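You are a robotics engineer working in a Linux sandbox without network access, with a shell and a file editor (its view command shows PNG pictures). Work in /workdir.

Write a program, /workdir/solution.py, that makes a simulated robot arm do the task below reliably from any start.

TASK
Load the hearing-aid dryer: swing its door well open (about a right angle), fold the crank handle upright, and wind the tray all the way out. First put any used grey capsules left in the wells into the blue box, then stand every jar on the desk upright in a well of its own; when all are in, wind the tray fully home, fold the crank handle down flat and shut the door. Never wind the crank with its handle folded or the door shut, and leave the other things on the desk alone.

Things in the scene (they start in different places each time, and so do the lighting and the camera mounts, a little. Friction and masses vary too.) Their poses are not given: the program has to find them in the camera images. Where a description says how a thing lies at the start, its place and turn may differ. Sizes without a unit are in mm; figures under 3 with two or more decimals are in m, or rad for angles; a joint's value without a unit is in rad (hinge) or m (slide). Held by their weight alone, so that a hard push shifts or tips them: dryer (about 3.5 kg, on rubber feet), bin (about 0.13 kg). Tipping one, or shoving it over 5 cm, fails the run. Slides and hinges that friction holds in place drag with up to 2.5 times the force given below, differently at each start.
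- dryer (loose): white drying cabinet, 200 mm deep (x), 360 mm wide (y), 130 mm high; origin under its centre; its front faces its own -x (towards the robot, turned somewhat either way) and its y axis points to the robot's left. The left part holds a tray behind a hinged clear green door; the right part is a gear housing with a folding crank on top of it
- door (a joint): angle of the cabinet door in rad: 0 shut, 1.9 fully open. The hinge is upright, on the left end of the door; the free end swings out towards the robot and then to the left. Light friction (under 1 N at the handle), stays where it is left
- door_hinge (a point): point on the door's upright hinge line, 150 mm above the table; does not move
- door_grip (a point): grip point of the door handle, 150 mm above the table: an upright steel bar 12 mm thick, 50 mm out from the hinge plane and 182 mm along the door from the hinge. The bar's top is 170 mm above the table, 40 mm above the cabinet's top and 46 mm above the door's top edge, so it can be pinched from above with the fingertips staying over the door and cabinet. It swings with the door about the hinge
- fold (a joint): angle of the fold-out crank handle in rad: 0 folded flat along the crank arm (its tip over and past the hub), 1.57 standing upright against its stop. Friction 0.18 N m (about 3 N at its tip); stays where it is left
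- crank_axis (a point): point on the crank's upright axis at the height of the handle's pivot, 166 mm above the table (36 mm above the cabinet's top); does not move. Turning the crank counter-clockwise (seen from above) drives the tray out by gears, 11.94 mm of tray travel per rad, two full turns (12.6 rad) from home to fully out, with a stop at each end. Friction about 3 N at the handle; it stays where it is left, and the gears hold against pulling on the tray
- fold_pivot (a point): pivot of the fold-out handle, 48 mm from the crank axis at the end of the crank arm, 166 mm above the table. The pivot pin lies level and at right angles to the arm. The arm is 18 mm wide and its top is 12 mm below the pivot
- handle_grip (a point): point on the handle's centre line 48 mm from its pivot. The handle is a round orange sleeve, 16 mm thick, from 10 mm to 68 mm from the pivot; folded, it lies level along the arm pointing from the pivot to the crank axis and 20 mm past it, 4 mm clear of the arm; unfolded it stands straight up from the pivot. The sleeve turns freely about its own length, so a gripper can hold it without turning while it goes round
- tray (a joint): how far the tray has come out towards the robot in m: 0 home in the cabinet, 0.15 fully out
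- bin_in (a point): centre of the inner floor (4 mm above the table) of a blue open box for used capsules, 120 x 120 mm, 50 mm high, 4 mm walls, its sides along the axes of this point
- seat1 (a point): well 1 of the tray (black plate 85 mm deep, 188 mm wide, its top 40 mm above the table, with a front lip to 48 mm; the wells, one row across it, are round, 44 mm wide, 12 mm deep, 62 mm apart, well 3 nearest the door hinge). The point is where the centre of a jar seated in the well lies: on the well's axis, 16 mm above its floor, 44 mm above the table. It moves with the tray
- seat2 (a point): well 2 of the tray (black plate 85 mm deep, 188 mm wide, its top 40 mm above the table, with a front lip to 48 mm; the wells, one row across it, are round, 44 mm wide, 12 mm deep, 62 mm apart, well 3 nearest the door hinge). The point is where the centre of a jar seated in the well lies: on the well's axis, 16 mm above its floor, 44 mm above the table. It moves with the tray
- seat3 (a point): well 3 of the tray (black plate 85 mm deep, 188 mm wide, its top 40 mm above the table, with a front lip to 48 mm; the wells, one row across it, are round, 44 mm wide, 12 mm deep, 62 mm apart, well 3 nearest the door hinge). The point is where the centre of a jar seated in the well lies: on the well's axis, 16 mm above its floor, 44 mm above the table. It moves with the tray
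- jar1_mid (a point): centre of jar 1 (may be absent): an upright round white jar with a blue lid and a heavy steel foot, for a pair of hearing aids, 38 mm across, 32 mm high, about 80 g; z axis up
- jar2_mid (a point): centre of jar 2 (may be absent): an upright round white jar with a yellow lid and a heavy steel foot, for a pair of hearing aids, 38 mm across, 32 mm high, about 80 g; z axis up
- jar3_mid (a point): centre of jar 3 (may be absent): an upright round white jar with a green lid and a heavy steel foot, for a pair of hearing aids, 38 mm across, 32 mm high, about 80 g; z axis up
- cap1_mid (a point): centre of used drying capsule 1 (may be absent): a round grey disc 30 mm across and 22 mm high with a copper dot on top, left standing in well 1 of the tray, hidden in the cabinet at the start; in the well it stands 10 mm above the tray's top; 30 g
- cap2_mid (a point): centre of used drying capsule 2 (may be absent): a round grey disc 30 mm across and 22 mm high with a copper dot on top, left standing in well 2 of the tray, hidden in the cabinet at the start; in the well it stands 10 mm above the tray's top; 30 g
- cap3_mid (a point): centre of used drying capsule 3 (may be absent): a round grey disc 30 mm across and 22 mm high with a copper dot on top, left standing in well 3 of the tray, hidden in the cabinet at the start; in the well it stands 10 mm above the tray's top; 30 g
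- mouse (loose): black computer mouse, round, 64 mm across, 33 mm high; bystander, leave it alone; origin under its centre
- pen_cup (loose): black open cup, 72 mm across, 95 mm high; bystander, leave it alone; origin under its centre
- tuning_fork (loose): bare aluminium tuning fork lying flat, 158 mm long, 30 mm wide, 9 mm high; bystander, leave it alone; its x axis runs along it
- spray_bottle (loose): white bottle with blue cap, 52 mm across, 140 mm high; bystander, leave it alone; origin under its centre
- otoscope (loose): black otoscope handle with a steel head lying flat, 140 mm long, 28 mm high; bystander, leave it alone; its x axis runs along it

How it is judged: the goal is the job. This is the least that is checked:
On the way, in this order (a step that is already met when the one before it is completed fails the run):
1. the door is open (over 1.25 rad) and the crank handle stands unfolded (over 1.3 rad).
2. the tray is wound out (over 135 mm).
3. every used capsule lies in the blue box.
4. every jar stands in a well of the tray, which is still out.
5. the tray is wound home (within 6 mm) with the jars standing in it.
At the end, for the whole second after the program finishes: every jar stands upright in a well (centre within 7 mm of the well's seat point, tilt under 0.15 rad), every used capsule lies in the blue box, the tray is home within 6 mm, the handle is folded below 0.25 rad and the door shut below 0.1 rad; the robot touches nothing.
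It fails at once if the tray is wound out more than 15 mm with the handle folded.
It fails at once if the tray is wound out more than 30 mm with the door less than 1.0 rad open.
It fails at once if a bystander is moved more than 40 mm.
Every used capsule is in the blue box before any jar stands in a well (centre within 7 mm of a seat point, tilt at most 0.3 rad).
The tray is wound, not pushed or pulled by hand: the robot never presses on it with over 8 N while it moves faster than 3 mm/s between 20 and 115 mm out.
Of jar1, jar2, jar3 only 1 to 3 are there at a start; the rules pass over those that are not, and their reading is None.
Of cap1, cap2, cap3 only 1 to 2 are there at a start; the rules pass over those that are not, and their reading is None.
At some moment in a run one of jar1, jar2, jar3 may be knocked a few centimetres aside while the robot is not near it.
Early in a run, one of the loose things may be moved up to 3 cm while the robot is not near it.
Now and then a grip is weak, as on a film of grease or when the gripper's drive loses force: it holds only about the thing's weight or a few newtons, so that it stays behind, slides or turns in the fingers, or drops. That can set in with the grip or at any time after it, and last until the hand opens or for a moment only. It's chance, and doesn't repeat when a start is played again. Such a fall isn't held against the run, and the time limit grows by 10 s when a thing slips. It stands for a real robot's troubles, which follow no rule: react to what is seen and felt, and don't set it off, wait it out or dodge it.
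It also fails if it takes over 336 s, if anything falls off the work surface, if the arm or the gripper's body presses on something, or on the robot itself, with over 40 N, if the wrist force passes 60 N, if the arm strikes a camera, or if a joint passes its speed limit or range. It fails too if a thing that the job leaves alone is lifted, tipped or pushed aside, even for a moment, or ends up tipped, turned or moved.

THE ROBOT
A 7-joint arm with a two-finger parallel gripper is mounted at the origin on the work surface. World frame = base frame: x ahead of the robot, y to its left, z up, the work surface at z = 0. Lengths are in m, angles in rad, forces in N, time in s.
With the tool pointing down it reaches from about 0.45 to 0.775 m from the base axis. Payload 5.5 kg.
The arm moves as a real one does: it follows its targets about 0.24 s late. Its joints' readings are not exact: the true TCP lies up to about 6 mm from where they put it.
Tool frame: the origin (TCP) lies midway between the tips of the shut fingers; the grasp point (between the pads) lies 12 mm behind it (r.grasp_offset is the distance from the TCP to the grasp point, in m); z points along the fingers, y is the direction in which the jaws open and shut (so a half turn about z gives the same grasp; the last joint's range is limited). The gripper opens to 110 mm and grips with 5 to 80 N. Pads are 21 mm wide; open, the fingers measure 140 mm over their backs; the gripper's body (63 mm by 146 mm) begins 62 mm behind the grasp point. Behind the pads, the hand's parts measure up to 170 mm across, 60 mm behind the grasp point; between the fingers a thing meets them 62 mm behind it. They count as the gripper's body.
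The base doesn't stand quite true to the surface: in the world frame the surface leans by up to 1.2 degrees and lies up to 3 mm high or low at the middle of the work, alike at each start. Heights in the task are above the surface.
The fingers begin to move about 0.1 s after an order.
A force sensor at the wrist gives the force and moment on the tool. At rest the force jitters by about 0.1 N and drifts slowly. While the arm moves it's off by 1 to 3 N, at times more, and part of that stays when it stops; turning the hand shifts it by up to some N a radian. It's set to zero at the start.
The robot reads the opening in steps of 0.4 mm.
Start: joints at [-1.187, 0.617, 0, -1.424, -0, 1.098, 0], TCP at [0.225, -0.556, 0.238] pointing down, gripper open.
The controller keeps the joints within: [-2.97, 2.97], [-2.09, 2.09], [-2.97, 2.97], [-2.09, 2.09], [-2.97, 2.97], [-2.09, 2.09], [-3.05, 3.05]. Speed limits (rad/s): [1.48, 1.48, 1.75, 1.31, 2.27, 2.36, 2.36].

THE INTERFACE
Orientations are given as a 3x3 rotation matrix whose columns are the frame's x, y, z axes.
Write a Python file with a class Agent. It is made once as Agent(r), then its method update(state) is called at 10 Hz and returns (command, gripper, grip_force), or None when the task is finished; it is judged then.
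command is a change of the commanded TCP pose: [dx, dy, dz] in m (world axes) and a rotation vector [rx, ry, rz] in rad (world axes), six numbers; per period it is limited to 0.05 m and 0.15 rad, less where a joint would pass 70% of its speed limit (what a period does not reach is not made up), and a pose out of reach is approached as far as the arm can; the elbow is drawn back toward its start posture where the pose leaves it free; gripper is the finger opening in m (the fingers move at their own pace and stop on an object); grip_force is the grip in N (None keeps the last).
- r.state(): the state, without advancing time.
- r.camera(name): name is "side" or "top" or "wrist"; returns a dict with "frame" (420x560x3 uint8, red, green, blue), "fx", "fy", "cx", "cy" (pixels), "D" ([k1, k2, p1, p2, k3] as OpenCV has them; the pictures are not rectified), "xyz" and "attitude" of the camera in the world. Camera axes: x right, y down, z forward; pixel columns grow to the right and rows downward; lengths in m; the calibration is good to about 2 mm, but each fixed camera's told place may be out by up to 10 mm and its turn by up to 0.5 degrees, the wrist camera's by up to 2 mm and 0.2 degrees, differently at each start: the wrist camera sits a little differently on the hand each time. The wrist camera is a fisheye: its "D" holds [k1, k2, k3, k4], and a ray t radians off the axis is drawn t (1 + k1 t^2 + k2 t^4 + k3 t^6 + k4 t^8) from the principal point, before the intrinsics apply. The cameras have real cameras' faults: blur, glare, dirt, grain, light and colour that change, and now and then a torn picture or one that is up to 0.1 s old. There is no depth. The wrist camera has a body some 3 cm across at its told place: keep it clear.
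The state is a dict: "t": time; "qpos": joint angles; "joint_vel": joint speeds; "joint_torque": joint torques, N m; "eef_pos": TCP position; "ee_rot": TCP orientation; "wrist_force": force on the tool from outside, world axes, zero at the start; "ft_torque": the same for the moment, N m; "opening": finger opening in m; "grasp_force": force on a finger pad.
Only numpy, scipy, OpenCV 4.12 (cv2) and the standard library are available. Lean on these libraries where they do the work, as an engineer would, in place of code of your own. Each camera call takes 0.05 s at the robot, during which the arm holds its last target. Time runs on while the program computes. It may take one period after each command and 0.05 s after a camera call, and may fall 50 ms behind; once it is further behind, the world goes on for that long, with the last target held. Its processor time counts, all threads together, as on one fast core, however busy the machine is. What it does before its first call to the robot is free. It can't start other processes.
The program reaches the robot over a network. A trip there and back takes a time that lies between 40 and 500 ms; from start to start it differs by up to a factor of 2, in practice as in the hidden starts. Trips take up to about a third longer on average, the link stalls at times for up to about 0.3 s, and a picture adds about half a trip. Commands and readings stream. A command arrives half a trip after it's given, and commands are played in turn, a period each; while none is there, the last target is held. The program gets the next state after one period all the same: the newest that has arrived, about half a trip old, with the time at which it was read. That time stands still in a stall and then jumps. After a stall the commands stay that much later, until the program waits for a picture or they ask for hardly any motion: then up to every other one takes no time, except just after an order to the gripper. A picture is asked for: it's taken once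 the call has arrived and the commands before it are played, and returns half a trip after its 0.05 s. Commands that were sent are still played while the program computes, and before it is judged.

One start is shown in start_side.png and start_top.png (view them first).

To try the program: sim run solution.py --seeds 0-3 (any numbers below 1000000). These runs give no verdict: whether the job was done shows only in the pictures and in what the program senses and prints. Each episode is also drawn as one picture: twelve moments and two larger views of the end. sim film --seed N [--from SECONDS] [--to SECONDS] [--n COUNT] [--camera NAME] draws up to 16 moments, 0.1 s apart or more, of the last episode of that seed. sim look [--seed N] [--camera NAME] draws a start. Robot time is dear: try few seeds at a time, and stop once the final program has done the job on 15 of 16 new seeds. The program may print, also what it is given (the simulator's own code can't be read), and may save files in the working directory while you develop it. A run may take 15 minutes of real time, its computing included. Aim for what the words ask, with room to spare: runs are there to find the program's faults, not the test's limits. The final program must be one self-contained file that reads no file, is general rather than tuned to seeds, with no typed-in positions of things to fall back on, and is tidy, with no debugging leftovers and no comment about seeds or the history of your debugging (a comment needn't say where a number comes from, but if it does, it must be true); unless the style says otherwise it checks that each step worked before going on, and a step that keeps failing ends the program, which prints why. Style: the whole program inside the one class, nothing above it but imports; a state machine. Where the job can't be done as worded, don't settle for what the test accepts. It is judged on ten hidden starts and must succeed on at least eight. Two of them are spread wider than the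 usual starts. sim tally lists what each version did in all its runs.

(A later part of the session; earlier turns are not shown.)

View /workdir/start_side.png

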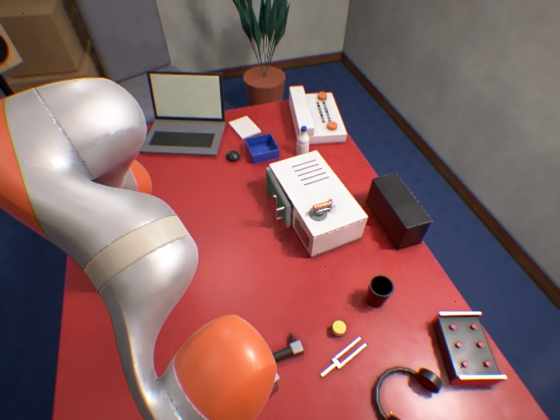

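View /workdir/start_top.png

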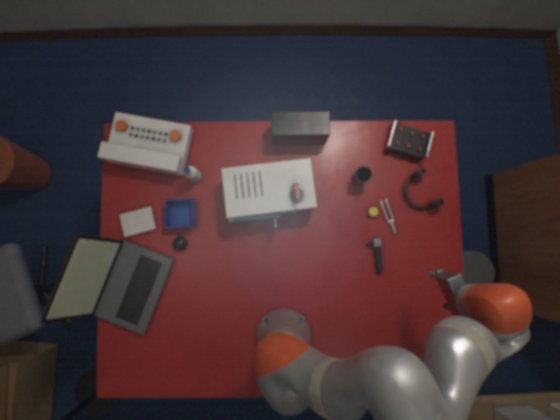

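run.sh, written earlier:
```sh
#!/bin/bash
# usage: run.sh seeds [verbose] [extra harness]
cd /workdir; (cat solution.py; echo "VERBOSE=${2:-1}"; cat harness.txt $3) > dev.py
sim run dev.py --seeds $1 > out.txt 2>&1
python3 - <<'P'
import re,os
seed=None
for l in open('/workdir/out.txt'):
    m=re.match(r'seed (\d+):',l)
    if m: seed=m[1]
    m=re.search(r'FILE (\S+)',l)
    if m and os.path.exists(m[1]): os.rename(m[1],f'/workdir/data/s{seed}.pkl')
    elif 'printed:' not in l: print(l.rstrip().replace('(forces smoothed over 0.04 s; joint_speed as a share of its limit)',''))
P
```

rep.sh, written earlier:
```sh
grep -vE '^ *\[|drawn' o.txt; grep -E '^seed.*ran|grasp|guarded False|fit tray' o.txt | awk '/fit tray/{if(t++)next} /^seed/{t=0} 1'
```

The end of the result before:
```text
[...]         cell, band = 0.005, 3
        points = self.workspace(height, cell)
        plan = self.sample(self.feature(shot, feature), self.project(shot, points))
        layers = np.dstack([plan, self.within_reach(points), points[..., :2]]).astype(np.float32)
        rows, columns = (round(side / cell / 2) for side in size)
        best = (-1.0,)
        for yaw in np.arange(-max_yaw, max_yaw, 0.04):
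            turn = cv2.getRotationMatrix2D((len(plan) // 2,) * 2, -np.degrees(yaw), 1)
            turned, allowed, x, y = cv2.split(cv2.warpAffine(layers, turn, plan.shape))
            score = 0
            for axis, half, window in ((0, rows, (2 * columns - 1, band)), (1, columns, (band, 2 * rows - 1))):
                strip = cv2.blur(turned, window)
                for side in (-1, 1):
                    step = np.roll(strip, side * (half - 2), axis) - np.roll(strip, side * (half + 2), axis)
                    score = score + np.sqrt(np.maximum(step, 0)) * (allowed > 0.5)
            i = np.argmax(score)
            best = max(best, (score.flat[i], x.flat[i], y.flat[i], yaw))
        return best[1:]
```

```bash
cd /workdir && cat off.py && cat harness.txt && cat run.sh && cat rep.sh && cat summ.py && ls data && sim tally | tail -30
```

```text
import pickle, numpy as np, cv2, time
from solution import Agent
np.set_printoptions(precision=4,suppress=True,linewidth=200)
class R:
    grasp_offset=.0125
    def state(s): return s.c['st']
    def camera(s,n): return s.c
def load(f): return pickle.load(open(f'/workdir/data/{f}.pkl','rb'))
def ag(c,dryer=None,a=None):
    if a is None:
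        r=R(); r.c=c; a=Agent(r)
        a.__dict__.update(c.get('vars',{})); a.set_dryer((a.dryer if dryer is None else dryer)[:4])
    a.r.c=c
    return a,a.shoot(c['name'])


import pickle as _pk, time as _tm, os as _os
_Base = Agent
class Agent(_Base):
    def __init__(s, r):
        s._shots=[]; s._log=[]; s._last=None; s._peak=0
        np.set_printoptions(precision=4,suppress=True,linewidth=200)
        super().__init__(r)
    def shoot(s, name):
        c=super().shoot(name)
        d={k:c[k] for k in ('frame','fx','fy','cx','cy','D','xyz','attitude','name')}
        d.update(st=dict(s.state),step=s.step.__name__,vars={k:_pk.loads(_pk.dumps(v)) for k,v in s.__dict__.items() if k in('dryer','mount_error','white_balance','door','crank','fold','tray','box','jars','jar','capsules','seated','boxed','capsule_count','box_view','bottle','known_jars','box_pose')})
        s._shots.append(d); return c
    def _p(s,*a):
        if VERBOSE: print('   [%d] %.1f'%(len(s._shots)-1,s.state['t']),*a)
    def fit_edges(s,shots,feature,*a):
        x,q=super().fit_edges(shots,feature,*a); s._p('fit',feature,x,round(q,2)); return x,q
    def measure_door(s,shot):
        a=super().measure_door(shot); s._p('door',round(s.door,3),'->',round(a,3)); return a
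    def measure_crank(s,shot):
        ok=super().measure_crank(shot); s._p('crank',ok,round(s.crank,3),round(s.fold,3),np.array(getattr(s,'crank_misfit',0))); return ok
    def take(s,*a,**k):
        f=yield from super().take(*a,**k); s._p('take',f,round(s.state['opening'],4),round(s.state['grasp_force'],1),s.force().round(1)); return f
    def guide(s,*a,**k):
        n=len(s._log); f=yield from super().guide(*a,**k)
        F=np.array([l[0]['wrist_force']-s.force_zero for l in s._log[n-1:]]); o=[l[0]['opening'] for l in s._log[n-1:]]
        s._p('guide',f,'min',F.min(0).round(1),'max',F.max(0).round(1),'end',F[-1].round(1),'open %.4f %.4f'%(min(o),max(o))); return f
    def find_spots(s,shot,feature,*a):
        o=super().find_spots(shot,feature,*a); s._p('spots',feature,[(round(float(k),2),p.round(3).tolist()) for k,p in o[:3]]); return o
    def choose_grasp(s,*a,**k):
        o=super().choose_grasp(*a,**k); s._p('grasp',o); return o
    def move(s,*a,**k):
        n=len(s._log); o=yield from super().move(*a,**k)
        if k.get('limit',99)<5 or not o: s._p('guarded',o,s.pose()[:3],s.force().round(1),'peak',max([0]+[round(np.linalg.norm(l[0]['wrist_force']-s.force_zero),1) for l in s._log[n:]]))
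        return o
    def update(s,st):
        try: out=super().update(st)
        except Exception:
            import traceback; print(traceback.format_exc()); out=None
        n=s.step.__name__ if s.step else None
        s._log.append((dict(st),s.sent_pos,n,s.jaws,s.grip_force))
        if n!=s._last: s._p('->',n); s._last=n
        if out is None or len(s._log)%300==0 or (np.linalg.norm(st['wrist_force'])>35):
            if not hasattr(s,'_fn'): s._fn='/workdir/data/r_%d_%d.pkl'%(_tm.time()%1e6,s._shots[0]['frame'].sum()%1000); print('FILE',s._fn)
            _pk.dump((s._shots,s._log),open(s._fn,'wb'))
        return out
#!/bin/bash
# usage: run.sh seeds [verbose] [extra harness]
cd /workdir; (cat solution.py; echo "VERBOSE=${2:-1}"; cat harness.txt $3) > dev.py
sim run dev.py --seeds $1 > out.txt 2>&1
python3 - <<'P'
import re,os
seed=None
for l in open('/workdir/out.txt'):
    m=re.match(r'seed (\d+):',l)
    if m: seed=m[1]
    m=re.search(r'FILE (\S+)',l)
    if m and os.path.exists(m[1]): os.rename(m[1],f'/workdir/data/s{seed}.pkl')
    elif 'printed:' not in l: print(l.rstrip().replace('(forces smoothed over 0.04 s; joint_speed as a share of its limit)',''))
P
grep -vE '^ *\[|drawn' o.txt; grep -E '^seed.*ran|grasp|guarded False|fit tray' o.txt | awk '/fit tray/{if(t++)next} /^seed/{t=0} 1'
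import cv2,numpy as np,pickle,sys,glob,os
rows=[]
for sd in sys.argv[1:]:
    sh=pickle.load(open(f'data/s{sd}.pkl','rb'))[0]
    def last(*st):
        l=[c for c in sh if c['step'] in st and c['name']=='wrist']
        return l[-1]['frame'][:335,:,::-1].copy() if l else np.zeros((335,560,3),'u1')
    f=cv2.imread(max(glob.glob(f'pics/film_*_{sd}.png'),key=os.path.getmtime))
    ims=[last('box_capsule','pick_stray_capsule')[:,100:440],last('check_jar')[:,130:400],cv2.resize(f[675:1035,:600],(558,335)),f[740:1075,690:1130]]
    r=np.hstack(ims); cv2.putText(r,sd,(5,30),0,1,(0,255,255),2); rows.append(r)
cv2.imwrite('m.png',np.vstack(rows))
p1_0.pkl
p2_1.pkl
s0.pkl
s11.pkl
s13.pkl
s14.pkl
s3.pkl
s7.pkl
s8.pkl
s9.pkl
versions 1-1: 1 runs
version 2, probe1.py: 1 runs, on seeds 2; peak wrist force 1 N, highest fall 0 mm, largest shift of a thing to be left alone 0 mm
version 3, probe2.py: 1 runs, on seeds 2; peak wrist force 21 N, highest fall 0 mm, largest shift of a thing to be left alone 0 mm
version 4, dev.py: 2 runs, on seeds 0,7; peak wrist force 13 N, highest fall 0 mm, largest shift of a thing to be left alone 0 mm
version 5, dev.py: 2 runs, on seeds 3,11; peak wrist force 19 N, highest fall 0 mm, largest shift of a thing to be left alone 0 mm
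version 6, dev.py: 2 runs, on seeds 0,3; peak wrist force 14 N, highest fall 0 mm, largest shift of a thing to be left alone 0 mm
version 7, dev.py: 1 runs, on seeds 3; peak wrist force 31 N, highest fall 143 mm, largest shift of a thing to be left alone 0 mm
version 8, dev.py: 1 runs, on seeds 3; peak wrist force 13 N, highest fall 3 mm, largest shift of a thing to be left alone 0 mm
version 9, dev.py: 4 runs, on seeds 0,7-9; peak wrist force 20 N, highest fall 30 mm, largest shift of a thing to be left alone 0 mm
version 10, dev.py: 3 runs, on seeds 0,8-9; peak wrist force 14 N, highest fall 44 mm, largest shift of a thing to be left alone 0 mm
version 11, dev.py: 2 runs, on seeds 13-14; peak wrist force 62 N, highest fall 155 mm, largest shift of a thing to be left alone 0 mm
version 12, dev.py: 1 runs, on seeds 14; peak wrist force 13 N, highest fall 126 mm, largest shift of a thing to be left alone 0 mm
version 13, dev.py: 1 runs, on seeds 14; peak wrist force 13 N, highest fall 84 mm, largest shift of a thing to be left alone 0 mm
The program as it stands hasn't run.
```

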